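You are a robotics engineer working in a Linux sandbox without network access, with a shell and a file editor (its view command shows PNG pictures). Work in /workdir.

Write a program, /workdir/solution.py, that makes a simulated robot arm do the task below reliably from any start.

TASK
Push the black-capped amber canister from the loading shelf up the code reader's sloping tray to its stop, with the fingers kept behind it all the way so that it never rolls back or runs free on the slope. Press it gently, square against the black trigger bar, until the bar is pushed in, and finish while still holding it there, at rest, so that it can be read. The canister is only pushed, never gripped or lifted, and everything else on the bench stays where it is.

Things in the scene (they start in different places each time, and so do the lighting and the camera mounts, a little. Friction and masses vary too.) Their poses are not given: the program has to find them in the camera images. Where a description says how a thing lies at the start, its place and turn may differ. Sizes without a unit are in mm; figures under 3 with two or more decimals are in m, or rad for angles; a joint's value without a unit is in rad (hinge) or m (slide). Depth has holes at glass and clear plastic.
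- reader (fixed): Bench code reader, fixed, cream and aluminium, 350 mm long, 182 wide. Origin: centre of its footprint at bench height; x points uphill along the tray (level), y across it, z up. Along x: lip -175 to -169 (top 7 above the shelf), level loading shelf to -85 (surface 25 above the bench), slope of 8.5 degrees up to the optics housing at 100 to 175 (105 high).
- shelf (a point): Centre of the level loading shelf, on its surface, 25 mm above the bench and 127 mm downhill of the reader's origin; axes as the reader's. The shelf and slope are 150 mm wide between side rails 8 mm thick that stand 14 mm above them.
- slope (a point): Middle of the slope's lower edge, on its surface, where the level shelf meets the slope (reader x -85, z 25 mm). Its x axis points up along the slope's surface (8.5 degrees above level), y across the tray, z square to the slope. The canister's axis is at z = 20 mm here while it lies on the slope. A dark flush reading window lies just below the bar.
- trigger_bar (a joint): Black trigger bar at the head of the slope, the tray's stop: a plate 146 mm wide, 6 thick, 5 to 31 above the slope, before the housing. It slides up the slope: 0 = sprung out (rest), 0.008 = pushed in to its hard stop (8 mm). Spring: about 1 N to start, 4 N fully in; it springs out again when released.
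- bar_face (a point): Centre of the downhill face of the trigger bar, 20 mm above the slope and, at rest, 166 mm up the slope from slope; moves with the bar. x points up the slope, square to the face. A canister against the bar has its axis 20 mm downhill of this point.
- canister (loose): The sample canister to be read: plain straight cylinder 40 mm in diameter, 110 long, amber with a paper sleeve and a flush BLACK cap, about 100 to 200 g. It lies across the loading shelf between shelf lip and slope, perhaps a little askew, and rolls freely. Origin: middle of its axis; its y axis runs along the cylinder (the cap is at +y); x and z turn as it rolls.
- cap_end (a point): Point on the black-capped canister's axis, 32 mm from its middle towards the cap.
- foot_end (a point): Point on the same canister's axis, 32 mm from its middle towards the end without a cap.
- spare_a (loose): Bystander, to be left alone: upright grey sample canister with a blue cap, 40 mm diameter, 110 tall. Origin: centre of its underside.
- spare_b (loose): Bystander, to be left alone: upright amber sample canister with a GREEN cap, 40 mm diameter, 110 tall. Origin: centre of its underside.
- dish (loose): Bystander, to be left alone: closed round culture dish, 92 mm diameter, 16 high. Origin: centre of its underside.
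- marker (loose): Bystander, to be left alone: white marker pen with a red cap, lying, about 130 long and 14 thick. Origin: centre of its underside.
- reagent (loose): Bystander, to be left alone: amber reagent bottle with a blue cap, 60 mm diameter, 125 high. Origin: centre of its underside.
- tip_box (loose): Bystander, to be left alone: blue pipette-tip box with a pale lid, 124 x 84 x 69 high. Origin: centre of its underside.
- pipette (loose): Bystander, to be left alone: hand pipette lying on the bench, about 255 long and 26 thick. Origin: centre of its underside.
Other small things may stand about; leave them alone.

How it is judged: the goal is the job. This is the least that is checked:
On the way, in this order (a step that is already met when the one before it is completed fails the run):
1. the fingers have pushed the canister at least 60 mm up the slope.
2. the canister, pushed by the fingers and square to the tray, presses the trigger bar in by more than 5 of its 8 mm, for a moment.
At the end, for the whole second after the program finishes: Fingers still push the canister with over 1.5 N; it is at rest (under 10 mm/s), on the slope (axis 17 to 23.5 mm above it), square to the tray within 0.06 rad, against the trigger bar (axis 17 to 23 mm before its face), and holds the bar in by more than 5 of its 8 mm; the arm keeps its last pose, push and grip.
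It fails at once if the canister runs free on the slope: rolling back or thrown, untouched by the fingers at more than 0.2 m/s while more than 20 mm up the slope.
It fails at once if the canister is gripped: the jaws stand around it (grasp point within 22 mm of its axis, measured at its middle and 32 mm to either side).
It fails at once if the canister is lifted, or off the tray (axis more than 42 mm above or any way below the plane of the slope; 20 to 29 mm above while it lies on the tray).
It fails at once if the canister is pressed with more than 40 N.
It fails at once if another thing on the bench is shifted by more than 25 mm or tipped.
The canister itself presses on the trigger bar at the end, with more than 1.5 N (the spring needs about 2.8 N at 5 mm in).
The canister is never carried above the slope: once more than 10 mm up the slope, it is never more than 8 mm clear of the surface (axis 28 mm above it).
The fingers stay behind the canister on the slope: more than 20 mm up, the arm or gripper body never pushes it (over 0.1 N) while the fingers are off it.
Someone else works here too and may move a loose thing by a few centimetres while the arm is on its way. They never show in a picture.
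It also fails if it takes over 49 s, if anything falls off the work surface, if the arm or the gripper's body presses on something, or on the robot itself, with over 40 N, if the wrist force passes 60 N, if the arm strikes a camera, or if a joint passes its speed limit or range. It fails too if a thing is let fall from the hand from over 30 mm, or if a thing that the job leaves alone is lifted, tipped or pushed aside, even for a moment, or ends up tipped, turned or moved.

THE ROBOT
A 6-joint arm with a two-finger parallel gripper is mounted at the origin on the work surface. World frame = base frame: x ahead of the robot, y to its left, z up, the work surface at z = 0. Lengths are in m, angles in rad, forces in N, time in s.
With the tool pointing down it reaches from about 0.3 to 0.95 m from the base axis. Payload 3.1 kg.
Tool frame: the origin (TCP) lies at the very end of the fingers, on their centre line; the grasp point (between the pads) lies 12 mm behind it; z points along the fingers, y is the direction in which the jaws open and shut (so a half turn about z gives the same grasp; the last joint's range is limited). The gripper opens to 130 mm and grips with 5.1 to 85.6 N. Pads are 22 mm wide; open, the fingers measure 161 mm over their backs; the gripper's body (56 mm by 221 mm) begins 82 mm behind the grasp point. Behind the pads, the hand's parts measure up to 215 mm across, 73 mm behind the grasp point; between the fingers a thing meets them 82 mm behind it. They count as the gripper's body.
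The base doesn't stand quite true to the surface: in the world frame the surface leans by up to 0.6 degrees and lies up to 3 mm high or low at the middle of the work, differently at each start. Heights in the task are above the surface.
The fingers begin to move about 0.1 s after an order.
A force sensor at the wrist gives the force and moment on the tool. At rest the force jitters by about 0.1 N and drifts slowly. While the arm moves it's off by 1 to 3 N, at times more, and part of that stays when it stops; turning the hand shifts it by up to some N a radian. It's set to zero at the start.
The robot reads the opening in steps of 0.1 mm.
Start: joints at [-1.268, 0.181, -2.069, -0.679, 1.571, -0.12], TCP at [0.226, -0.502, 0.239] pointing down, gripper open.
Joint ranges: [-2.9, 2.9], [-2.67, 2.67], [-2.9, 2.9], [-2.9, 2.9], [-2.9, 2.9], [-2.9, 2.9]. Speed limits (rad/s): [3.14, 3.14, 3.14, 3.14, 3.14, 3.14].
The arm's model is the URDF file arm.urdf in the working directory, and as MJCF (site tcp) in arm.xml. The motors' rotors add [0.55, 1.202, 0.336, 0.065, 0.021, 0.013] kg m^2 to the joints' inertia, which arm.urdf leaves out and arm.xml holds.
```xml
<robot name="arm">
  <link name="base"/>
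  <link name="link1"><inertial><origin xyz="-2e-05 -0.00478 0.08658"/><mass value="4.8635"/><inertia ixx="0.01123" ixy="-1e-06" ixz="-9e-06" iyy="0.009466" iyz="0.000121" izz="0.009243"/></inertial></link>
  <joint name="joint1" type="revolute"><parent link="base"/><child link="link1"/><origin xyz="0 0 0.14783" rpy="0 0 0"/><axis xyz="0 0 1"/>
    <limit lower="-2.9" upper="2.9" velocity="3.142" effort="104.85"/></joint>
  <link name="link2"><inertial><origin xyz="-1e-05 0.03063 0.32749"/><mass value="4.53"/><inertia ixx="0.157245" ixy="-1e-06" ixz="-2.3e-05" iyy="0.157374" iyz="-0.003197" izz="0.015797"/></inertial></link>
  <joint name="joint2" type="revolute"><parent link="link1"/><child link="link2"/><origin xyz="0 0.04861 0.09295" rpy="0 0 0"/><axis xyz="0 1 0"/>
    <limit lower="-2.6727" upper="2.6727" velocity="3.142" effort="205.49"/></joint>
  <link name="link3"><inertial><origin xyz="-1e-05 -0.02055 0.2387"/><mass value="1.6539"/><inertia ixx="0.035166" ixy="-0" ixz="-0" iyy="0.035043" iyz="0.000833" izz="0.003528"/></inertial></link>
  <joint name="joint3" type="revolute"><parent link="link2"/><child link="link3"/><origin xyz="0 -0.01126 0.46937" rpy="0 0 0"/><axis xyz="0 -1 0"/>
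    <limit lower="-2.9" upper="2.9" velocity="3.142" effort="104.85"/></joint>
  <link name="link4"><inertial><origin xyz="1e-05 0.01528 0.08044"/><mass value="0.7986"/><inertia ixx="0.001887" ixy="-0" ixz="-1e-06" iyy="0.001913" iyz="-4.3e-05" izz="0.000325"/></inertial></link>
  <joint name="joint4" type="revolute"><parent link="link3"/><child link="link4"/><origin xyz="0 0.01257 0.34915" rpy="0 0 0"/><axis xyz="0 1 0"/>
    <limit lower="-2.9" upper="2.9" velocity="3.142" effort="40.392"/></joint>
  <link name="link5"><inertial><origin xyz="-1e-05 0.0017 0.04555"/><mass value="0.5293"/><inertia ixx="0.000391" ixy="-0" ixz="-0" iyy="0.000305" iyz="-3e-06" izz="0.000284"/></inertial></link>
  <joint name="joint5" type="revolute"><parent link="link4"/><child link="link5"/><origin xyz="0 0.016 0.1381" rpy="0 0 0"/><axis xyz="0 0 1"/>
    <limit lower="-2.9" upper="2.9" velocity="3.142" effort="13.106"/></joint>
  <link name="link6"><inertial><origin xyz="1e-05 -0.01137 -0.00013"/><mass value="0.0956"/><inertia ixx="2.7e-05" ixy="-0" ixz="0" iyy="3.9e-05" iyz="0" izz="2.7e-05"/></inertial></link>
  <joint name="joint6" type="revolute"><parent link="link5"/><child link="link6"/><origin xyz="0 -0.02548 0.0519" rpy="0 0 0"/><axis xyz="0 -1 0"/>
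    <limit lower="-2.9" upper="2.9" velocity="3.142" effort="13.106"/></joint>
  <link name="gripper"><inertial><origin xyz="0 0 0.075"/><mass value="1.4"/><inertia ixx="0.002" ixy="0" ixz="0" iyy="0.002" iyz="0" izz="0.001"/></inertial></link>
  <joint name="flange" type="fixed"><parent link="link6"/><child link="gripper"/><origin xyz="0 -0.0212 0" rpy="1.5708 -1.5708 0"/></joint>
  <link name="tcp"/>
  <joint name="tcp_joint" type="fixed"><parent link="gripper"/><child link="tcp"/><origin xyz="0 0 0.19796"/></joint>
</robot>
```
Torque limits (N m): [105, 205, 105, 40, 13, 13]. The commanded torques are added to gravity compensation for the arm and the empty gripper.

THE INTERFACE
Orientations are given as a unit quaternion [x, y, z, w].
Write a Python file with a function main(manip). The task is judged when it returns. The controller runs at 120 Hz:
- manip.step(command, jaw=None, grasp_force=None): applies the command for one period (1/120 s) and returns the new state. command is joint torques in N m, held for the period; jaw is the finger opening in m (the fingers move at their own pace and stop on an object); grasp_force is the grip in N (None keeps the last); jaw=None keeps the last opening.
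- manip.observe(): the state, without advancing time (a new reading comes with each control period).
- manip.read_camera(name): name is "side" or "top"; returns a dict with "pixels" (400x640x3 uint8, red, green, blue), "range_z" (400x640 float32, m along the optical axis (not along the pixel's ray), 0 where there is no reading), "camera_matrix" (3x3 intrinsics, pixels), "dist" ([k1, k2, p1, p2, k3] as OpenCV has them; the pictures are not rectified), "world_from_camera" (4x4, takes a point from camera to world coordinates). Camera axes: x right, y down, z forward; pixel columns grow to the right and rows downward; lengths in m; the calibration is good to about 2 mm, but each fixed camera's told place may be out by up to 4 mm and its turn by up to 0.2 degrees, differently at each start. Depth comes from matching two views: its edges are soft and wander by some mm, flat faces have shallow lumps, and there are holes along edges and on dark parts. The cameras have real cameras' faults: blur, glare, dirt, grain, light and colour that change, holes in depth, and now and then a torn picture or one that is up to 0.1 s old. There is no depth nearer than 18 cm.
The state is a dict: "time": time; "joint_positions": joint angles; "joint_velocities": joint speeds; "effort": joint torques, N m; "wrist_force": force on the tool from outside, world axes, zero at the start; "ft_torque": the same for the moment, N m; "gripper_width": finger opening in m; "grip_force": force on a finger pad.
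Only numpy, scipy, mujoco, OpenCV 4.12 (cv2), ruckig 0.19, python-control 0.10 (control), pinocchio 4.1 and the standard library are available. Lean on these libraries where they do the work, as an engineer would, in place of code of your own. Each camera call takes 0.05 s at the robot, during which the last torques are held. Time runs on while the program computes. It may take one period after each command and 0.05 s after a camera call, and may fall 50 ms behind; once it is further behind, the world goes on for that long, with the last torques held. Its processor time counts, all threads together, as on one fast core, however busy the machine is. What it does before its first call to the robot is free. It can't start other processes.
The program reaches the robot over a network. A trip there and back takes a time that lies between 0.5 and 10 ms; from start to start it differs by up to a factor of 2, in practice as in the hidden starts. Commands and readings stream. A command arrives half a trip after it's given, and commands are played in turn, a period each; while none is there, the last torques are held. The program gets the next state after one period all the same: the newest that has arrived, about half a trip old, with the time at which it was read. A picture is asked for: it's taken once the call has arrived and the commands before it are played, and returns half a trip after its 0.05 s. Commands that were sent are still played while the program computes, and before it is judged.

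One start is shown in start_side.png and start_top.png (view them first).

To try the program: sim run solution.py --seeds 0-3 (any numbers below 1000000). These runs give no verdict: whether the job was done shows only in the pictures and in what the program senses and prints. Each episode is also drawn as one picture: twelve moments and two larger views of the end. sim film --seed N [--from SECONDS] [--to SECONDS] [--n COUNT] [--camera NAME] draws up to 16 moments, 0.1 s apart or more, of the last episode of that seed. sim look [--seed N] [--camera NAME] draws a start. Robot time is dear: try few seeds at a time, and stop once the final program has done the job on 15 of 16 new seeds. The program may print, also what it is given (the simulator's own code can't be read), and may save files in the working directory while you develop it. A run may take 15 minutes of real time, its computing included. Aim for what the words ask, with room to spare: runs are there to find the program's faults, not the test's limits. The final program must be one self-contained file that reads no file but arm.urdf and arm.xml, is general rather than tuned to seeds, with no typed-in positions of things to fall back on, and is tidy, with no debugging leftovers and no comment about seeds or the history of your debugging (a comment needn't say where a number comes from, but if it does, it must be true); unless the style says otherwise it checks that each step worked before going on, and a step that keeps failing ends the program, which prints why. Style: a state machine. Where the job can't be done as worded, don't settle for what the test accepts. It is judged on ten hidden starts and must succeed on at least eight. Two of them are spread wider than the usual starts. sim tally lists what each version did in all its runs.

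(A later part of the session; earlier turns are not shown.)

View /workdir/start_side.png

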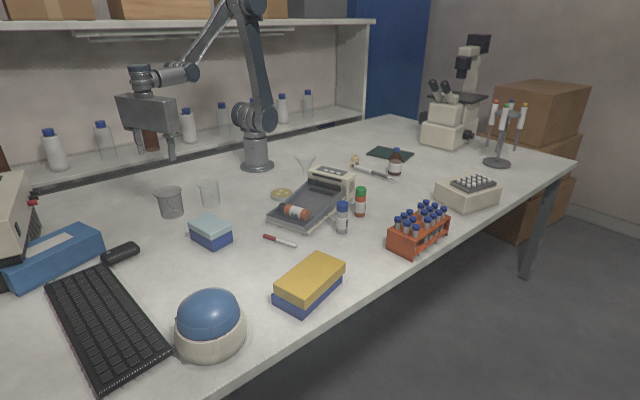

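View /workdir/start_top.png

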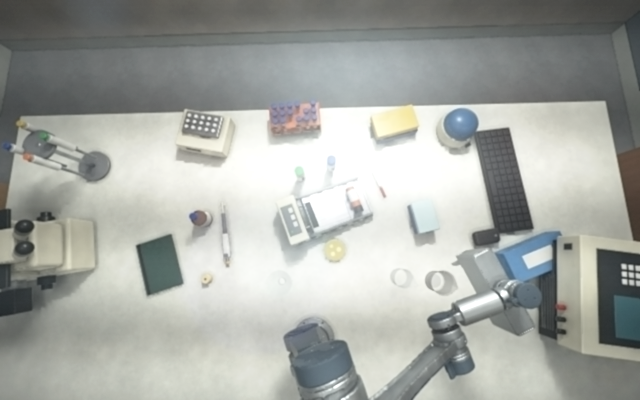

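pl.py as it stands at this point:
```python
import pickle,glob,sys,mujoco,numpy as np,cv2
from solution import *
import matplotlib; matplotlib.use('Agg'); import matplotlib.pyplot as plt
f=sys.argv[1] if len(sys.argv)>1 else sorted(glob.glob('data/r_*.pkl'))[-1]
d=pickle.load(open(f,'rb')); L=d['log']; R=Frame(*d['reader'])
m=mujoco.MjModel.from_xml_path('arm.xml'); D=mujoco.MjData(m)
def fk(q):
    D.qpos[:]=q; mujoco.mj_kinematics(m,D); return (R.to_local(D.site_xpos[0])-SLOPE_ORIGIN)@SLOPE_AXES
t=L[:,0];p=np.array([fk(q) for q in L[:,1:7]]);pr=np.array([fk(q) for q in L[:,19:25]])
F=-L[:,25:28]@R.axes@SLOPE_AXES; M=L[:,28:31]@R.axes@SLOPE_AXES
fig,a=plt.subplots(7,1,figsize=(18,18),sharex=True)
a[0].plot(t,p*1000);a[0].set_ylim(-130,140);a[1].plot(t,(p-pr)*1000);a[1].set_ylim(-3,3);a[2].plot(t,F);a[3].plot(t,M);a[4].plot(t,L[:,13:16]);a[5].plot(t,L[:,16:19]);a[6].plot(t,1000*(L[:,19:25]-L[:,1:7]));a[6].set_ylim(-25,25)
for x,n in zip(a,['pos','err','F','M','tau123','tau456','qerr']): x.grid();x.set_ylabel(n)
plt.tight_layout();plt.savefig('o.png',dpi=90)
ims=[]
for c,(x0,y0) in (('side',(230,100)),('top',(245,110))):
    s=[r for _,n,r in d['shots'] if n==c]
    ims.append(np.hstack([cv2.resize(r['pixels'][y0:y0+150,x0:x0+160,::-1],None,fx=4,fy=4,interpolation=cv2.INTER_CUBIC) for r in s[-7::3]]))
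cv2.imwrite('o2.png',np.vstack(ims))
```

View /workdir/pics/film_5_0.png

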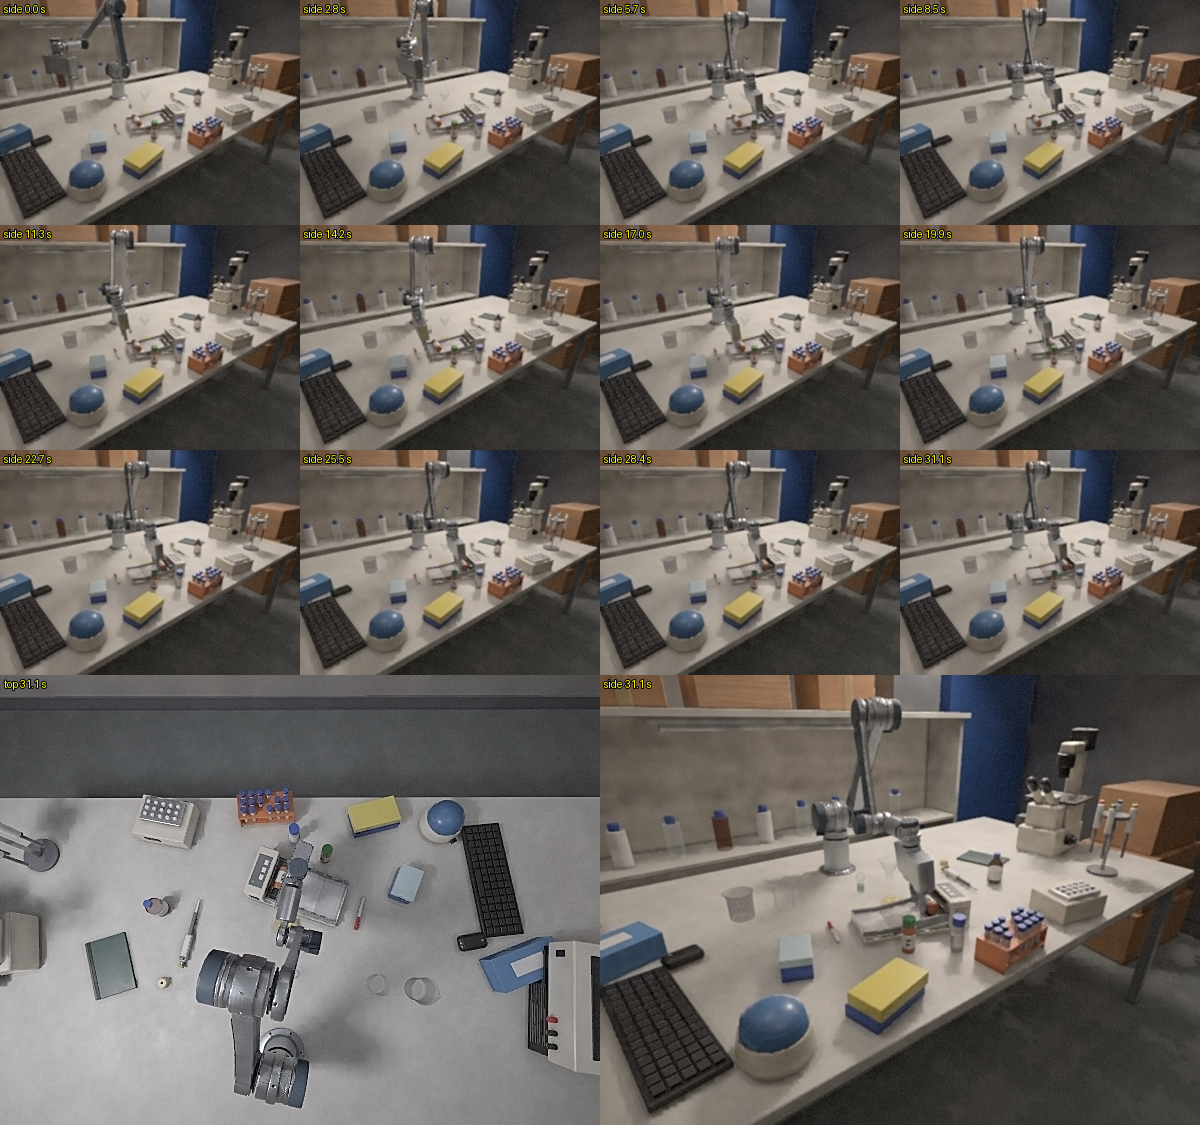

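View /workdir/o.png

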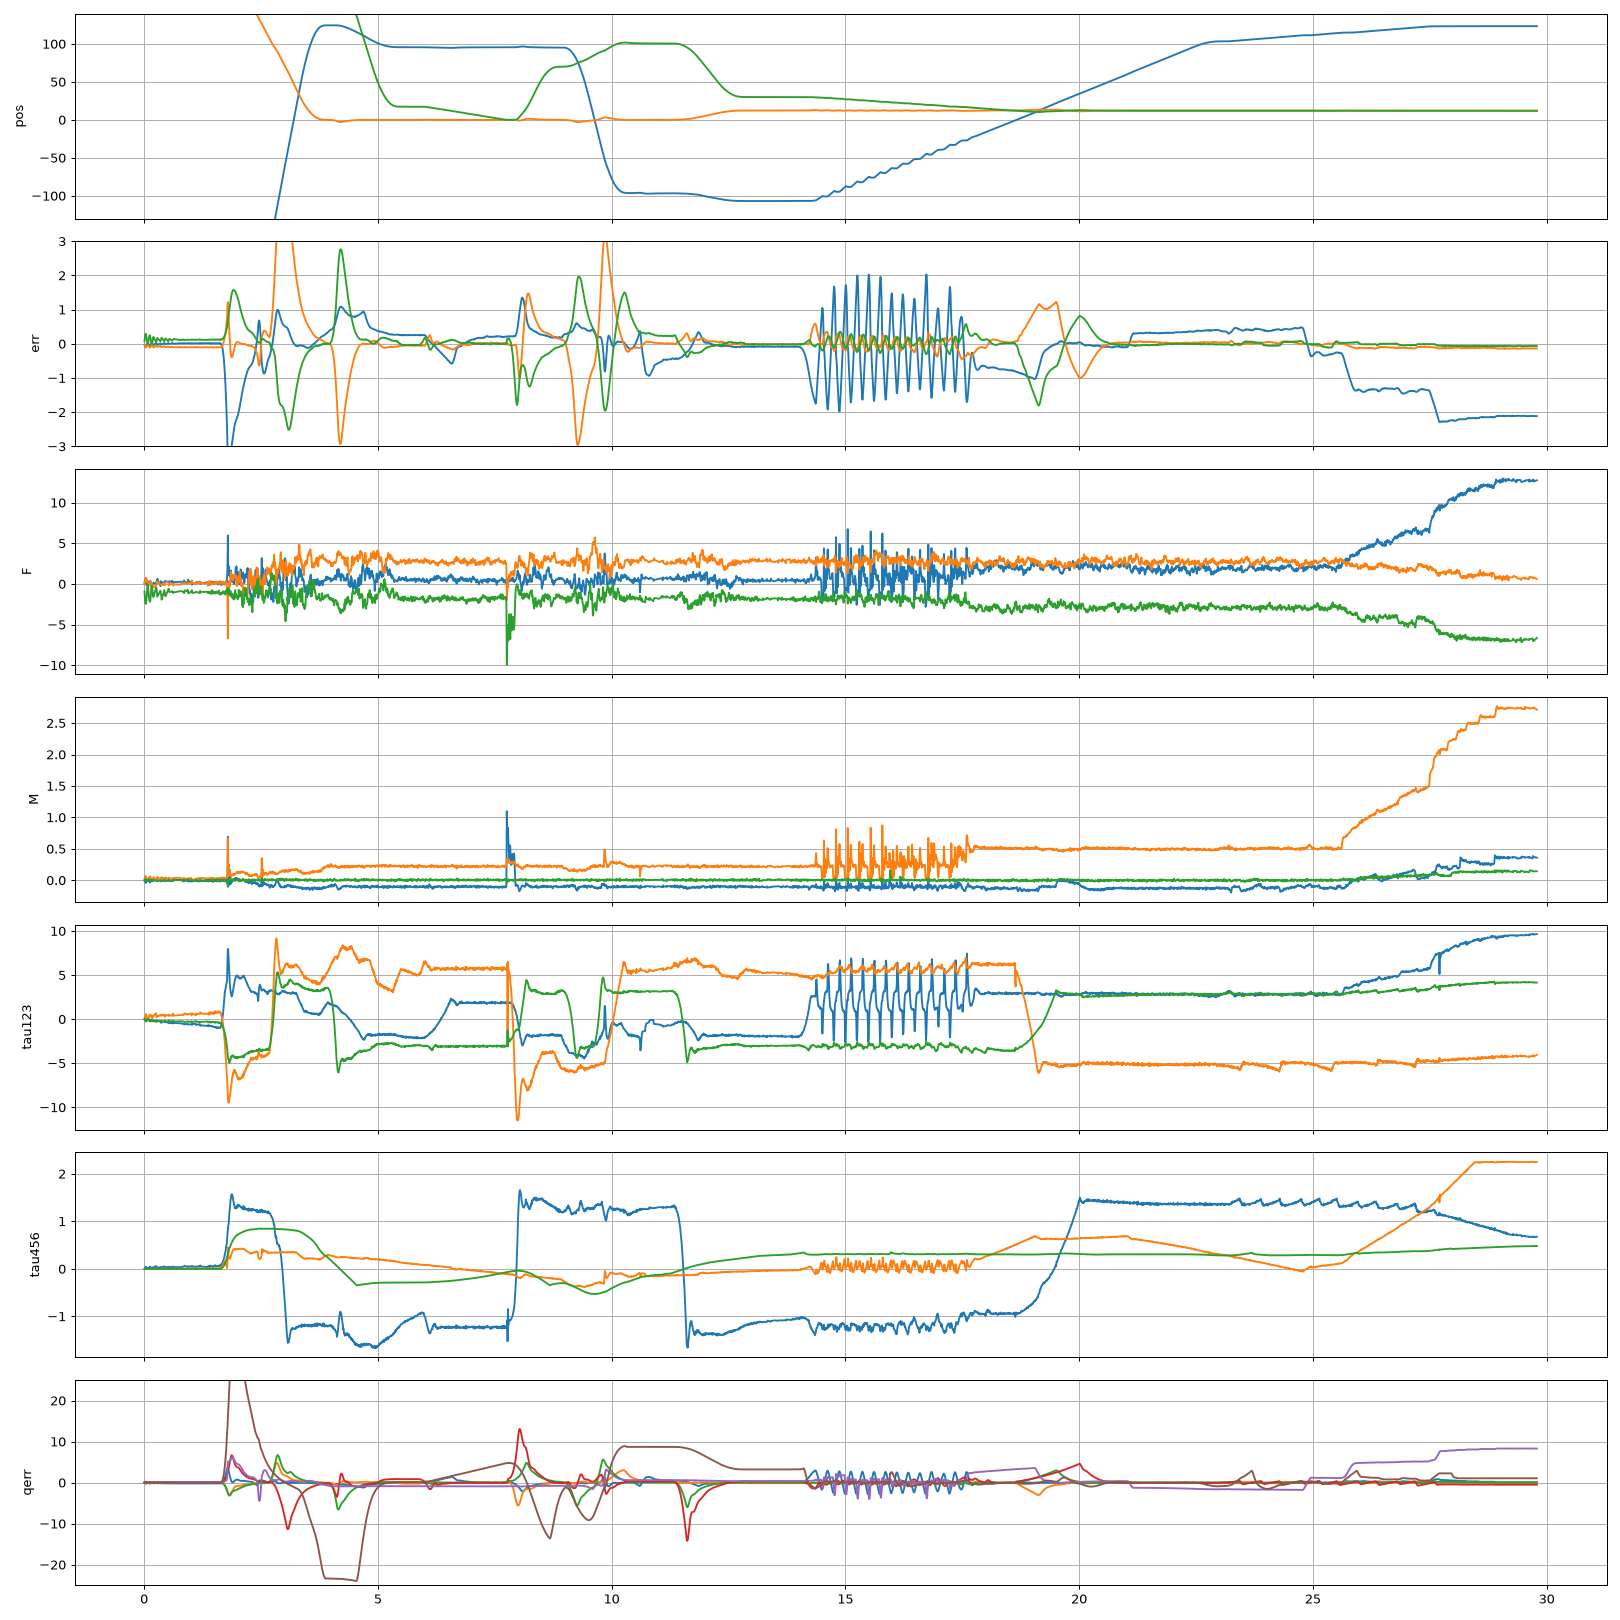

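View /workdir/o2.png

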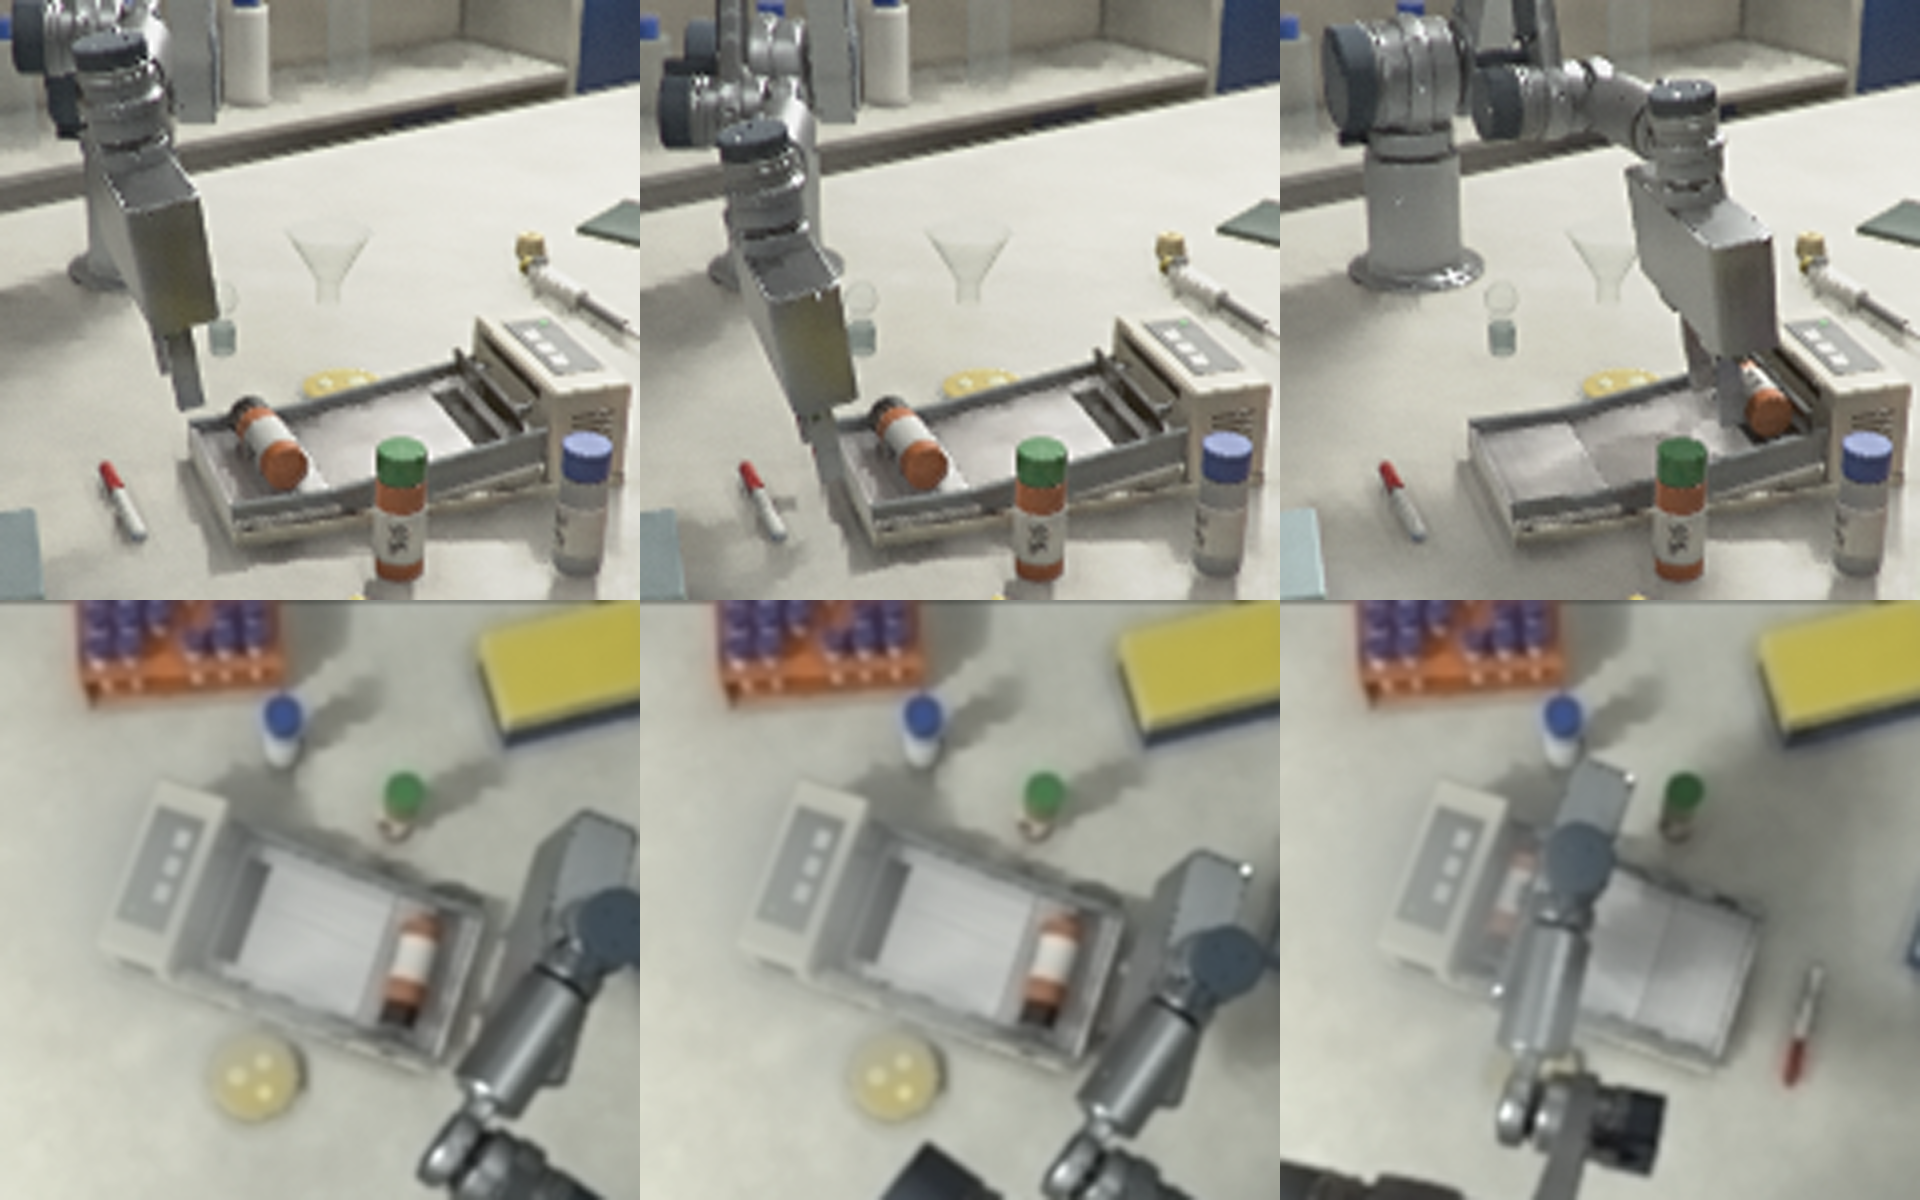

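```bash
cd /workdir; cat > z.py <<'E'
import pickle,glob,sys,numpy as np
import matplotlib; matplotlib.use('Agg'); import matplotlib.pyplot as plt
f=sorted(glob.glob('data/r_*.pkl'))[-1]
L=pickle.load(open(f,'rb'))['log']; a0,a1=map(float,sys.argv[1:3]); L=L[(L[:,0]>a0)&(L[:,0]<a1)];t=L[:,0]
fig,a=plt.subplots(6,3,figsize=(20,15),sharex=True)
for j in range(6):
    a[j,0].plot(t,1000*(L[:,1+j]-L[0,1+j]),'.-',t,1000*(L[:,19+j]-L[0,1+j]));a[j,1].plot(t,L[:,7+j],'.-',t[1:],np.diff(L[:,1+j])*120);a[j,2].plot(t,L[:,13+j],'.-')
for x in a.ravel():x.grid()
plt.tight_layout();plt.savefig('o.png',dpi=90)
E
python3 z.py 14.0 15.4; python3 -c "
import mujoco,numpy as np,pickle,glob
np.set_printoptions(precision=3,suppress=True)
L=pickle.load(open(sorted(glob.glob('data/r_*.pkl'))[-1],'rb'))['log']
m=mujoco.MjModel.from_xml_path('arm.xml');d=mujoco.MjData(m);d.qpos[:]=L[1700,1:7];print(d.qpos);mujoco.mj_forward(m,d);M=np.zeros((6,6))
for i in range(6): mujoco.mj_mulM(m,d,M[i],np.eye(6)[i])
print(M);print(np.sqrt(np.linalg.eigvals(np.linalg.inv(M)@np.diag([1500,2000,900,150,30,10]))))"
```

View /workdir/o.png

```text
[-0.566  0.616 -2.241 -1.249  1.721  1.342]
[[ 1.812 -0.098 -0.092  0.016  0.095 -0.001]
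 [-0.098  2.906 -0.432  0.255 -0.014  0.   ]
 [-0.092 -0.432  1.123 -0.208  0.008 -0.   ]
 [ 0.016  0.255 -0.208  0.167 -0.005  0.   ]
 [ 0.095 -0.014  0.008 -0.005  0.044  0.   ]
 [-0.001  0.    -0.     0.     0.     0.014]]
[41.519 34.507 21.365 23.572 30.406 26.881]
```

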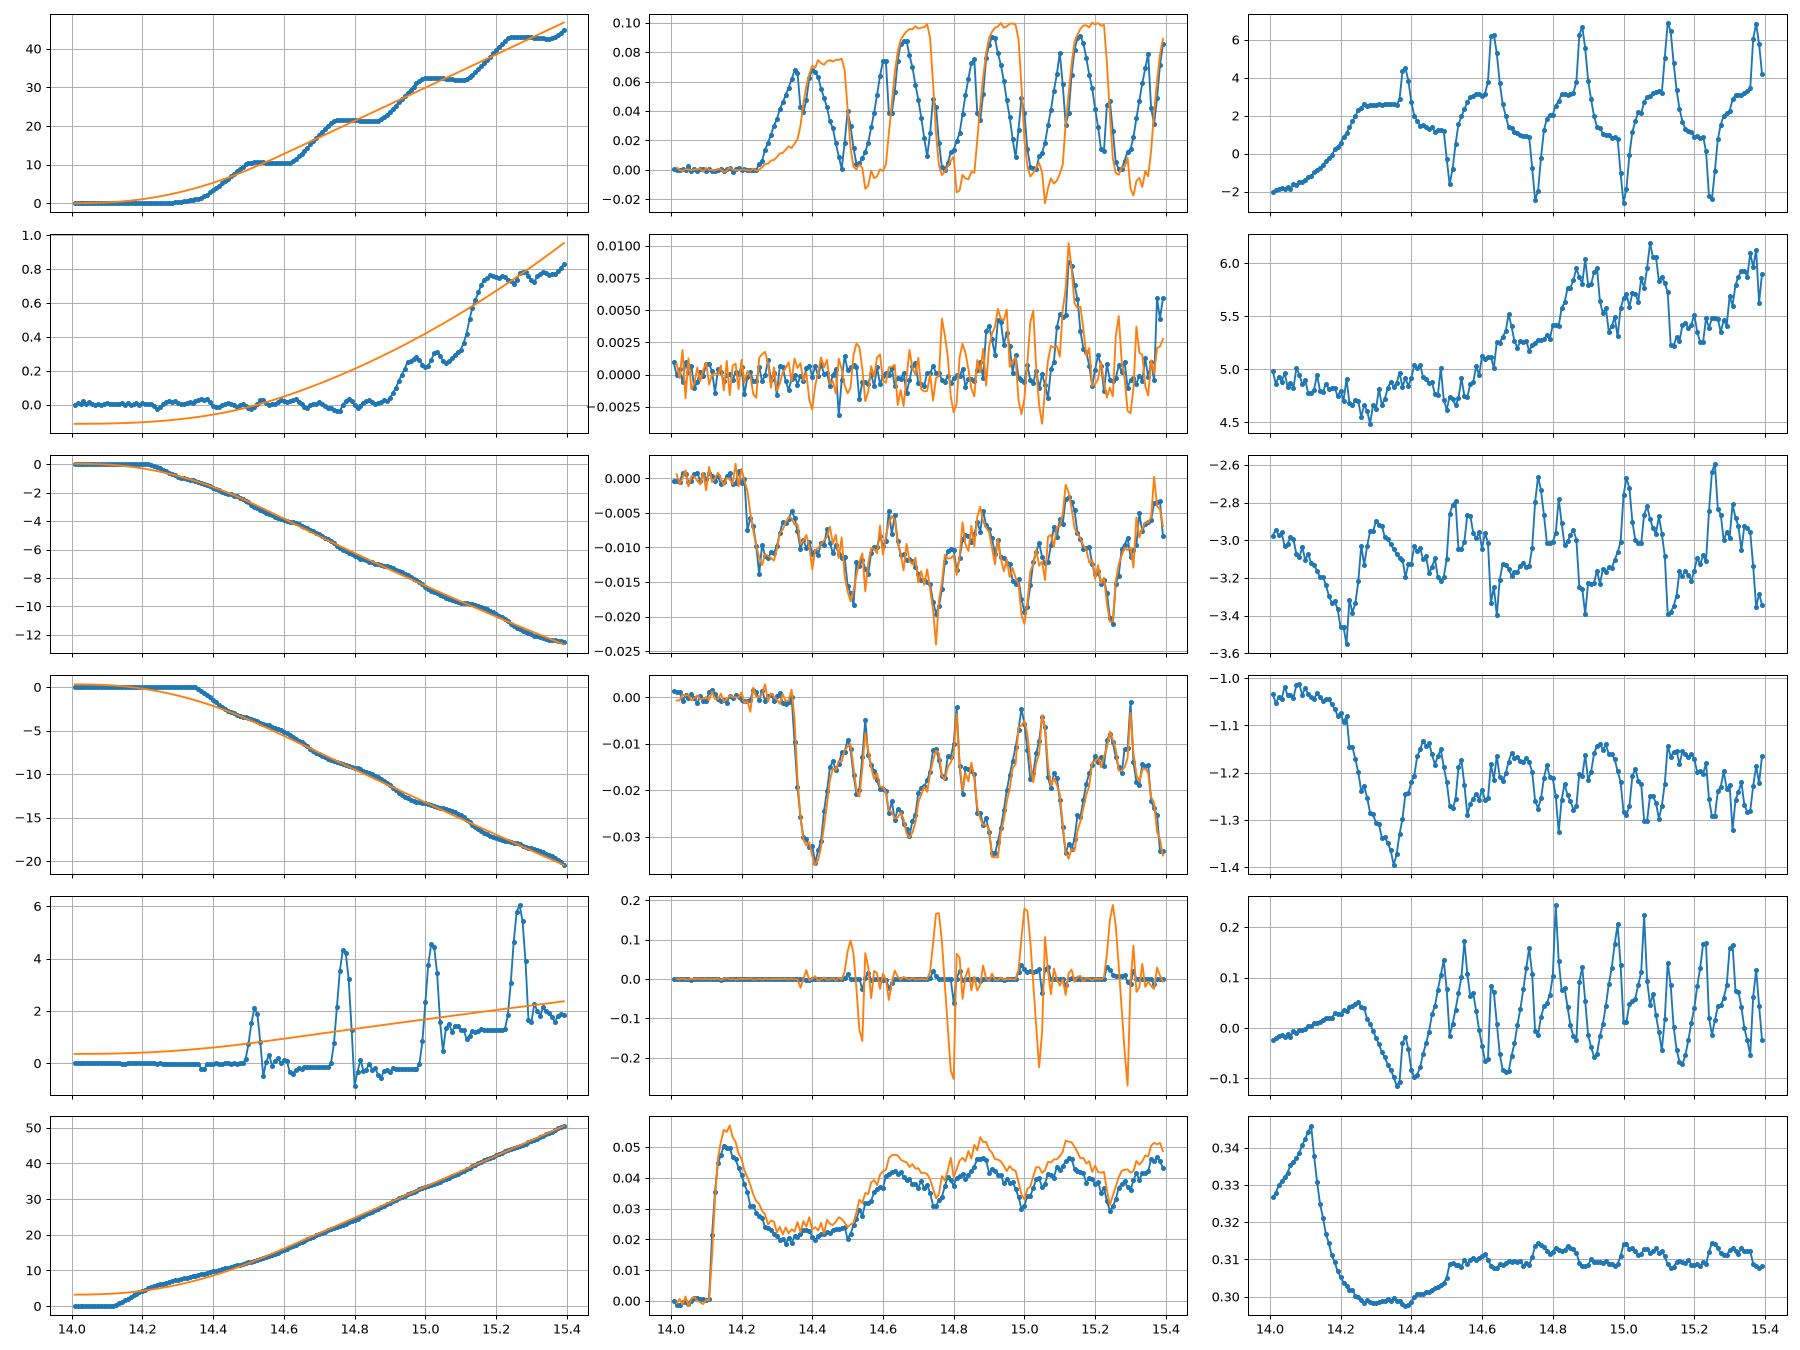

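```bash
cd /workdir; cat > bl.py <<'E'
import numpy as np
def sim(kp,kd,ki,rate,ff,v=0.045,Jl=1.26,gap=.0045,delay=1,fr=2.,Jm=.55):
    qm=ql=vm=vl=0.;qm=-gap/2;I=-fr*(1-ff);est=0;h=1/1200;buf=[(0,0)]*(delay+1);out=[]
    for k in range(600):
        t=k/120;vr=v*min(t/.6,1);qr=v*(t*t/1.2 if t<.6 else t-.3)
        q,w=buf[-1-delay]
        est+=w/120; est+=min(rate/120,1)*(q-est)
        e=qr-est; I+=ki*kp*e/120
        u=kp*e+kd*(vr-w)+I+ff*fr*np.tanh(vr/.004)
        for _ in range(10):
            d=qm-ql;p=np.sign(d)*max(abs(d)-gap/2,0);c=(4e4*p+80*(vm-vl))*(p!=0)+1.5*(vm-vl)
            vm+=h*(u-c)/Jm; vm-=np.clip(vm,-h*fr/Jm,h*fr/Jm); vl+=h*c/Jl;qm+=h*vm;ql+=h*vl
        buf.append((ql,vm));out.append((ql-qr,vl-vr))
    o=np.array(out);return '%.1f/%.3f/%.3f'%(abs(o[:,0]).max()*1e3,o[120:240,1].std(),o[360:,1].std())
for a in [(1500,56,4,120,0),(1500,56,4,3,0),(1500,56,3,3,.8),(1500,56,3,1.5,.8),(1000,56,2,2,.8),(1000,56,3,5,.8),(600,56,2,2,.8),(600,56,2,120,.8)]:
    print(a,[sim(*a,v=v,delay=d) for v in (.01,.05) for d in (1,2)])
E
python3 bl.py
```

```text
(1500, 56, 4, 120, 0) ['3.8/0.041/0.041', '5.9/0.103/0.105', '4.8/0.064/0.064', '7.2/0.111/0.113']
(1500, 56, 4, 3, 0) ['3.6/0.011/0.009', '3.4/0.011/0.011', '5.1/0.016/0.020', '4.1/0.106/0.104']
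(1500, 56, 3, 3, 0.8) ['2.8/0.010/0.009', '3.1/0.015/0.013', '3.9/0.012/0.019', '3.8/0.100/0.104']
(1500, 56, 3, 1.5, 0.8) ['3.3/0.007/0.004', '3.2/0.008/0.007', '4.2/0.001/0.000', '4.1/0.112/0.107']
(1000, 56, 2, 2, 0.8) ['3.4/0.007/0.003', '3.2/0.008/0.007', '4.5/0.004/0.003', '3.8/0.092/0.091']
(1000, 56, 3, 5, 0.8) ['3.3/0.012/0.012', '3.6/0.014/0.015', '4.0/0.015/0.017', '4.0/0.093/0.089']
(600, 56, 2, 2, 0.8) ['3.8/0.006/0.003', '3.6/0.009/0.005', '5.1/0.006/0.003', '4.5/0.087/0.085']
(600, 56, 2, 120, 0.8) ['3.2/0.015/0.017', '4.0/0.018/0.018', '3.8/0.026/0.026', '4.7/0.029/0.031']
```

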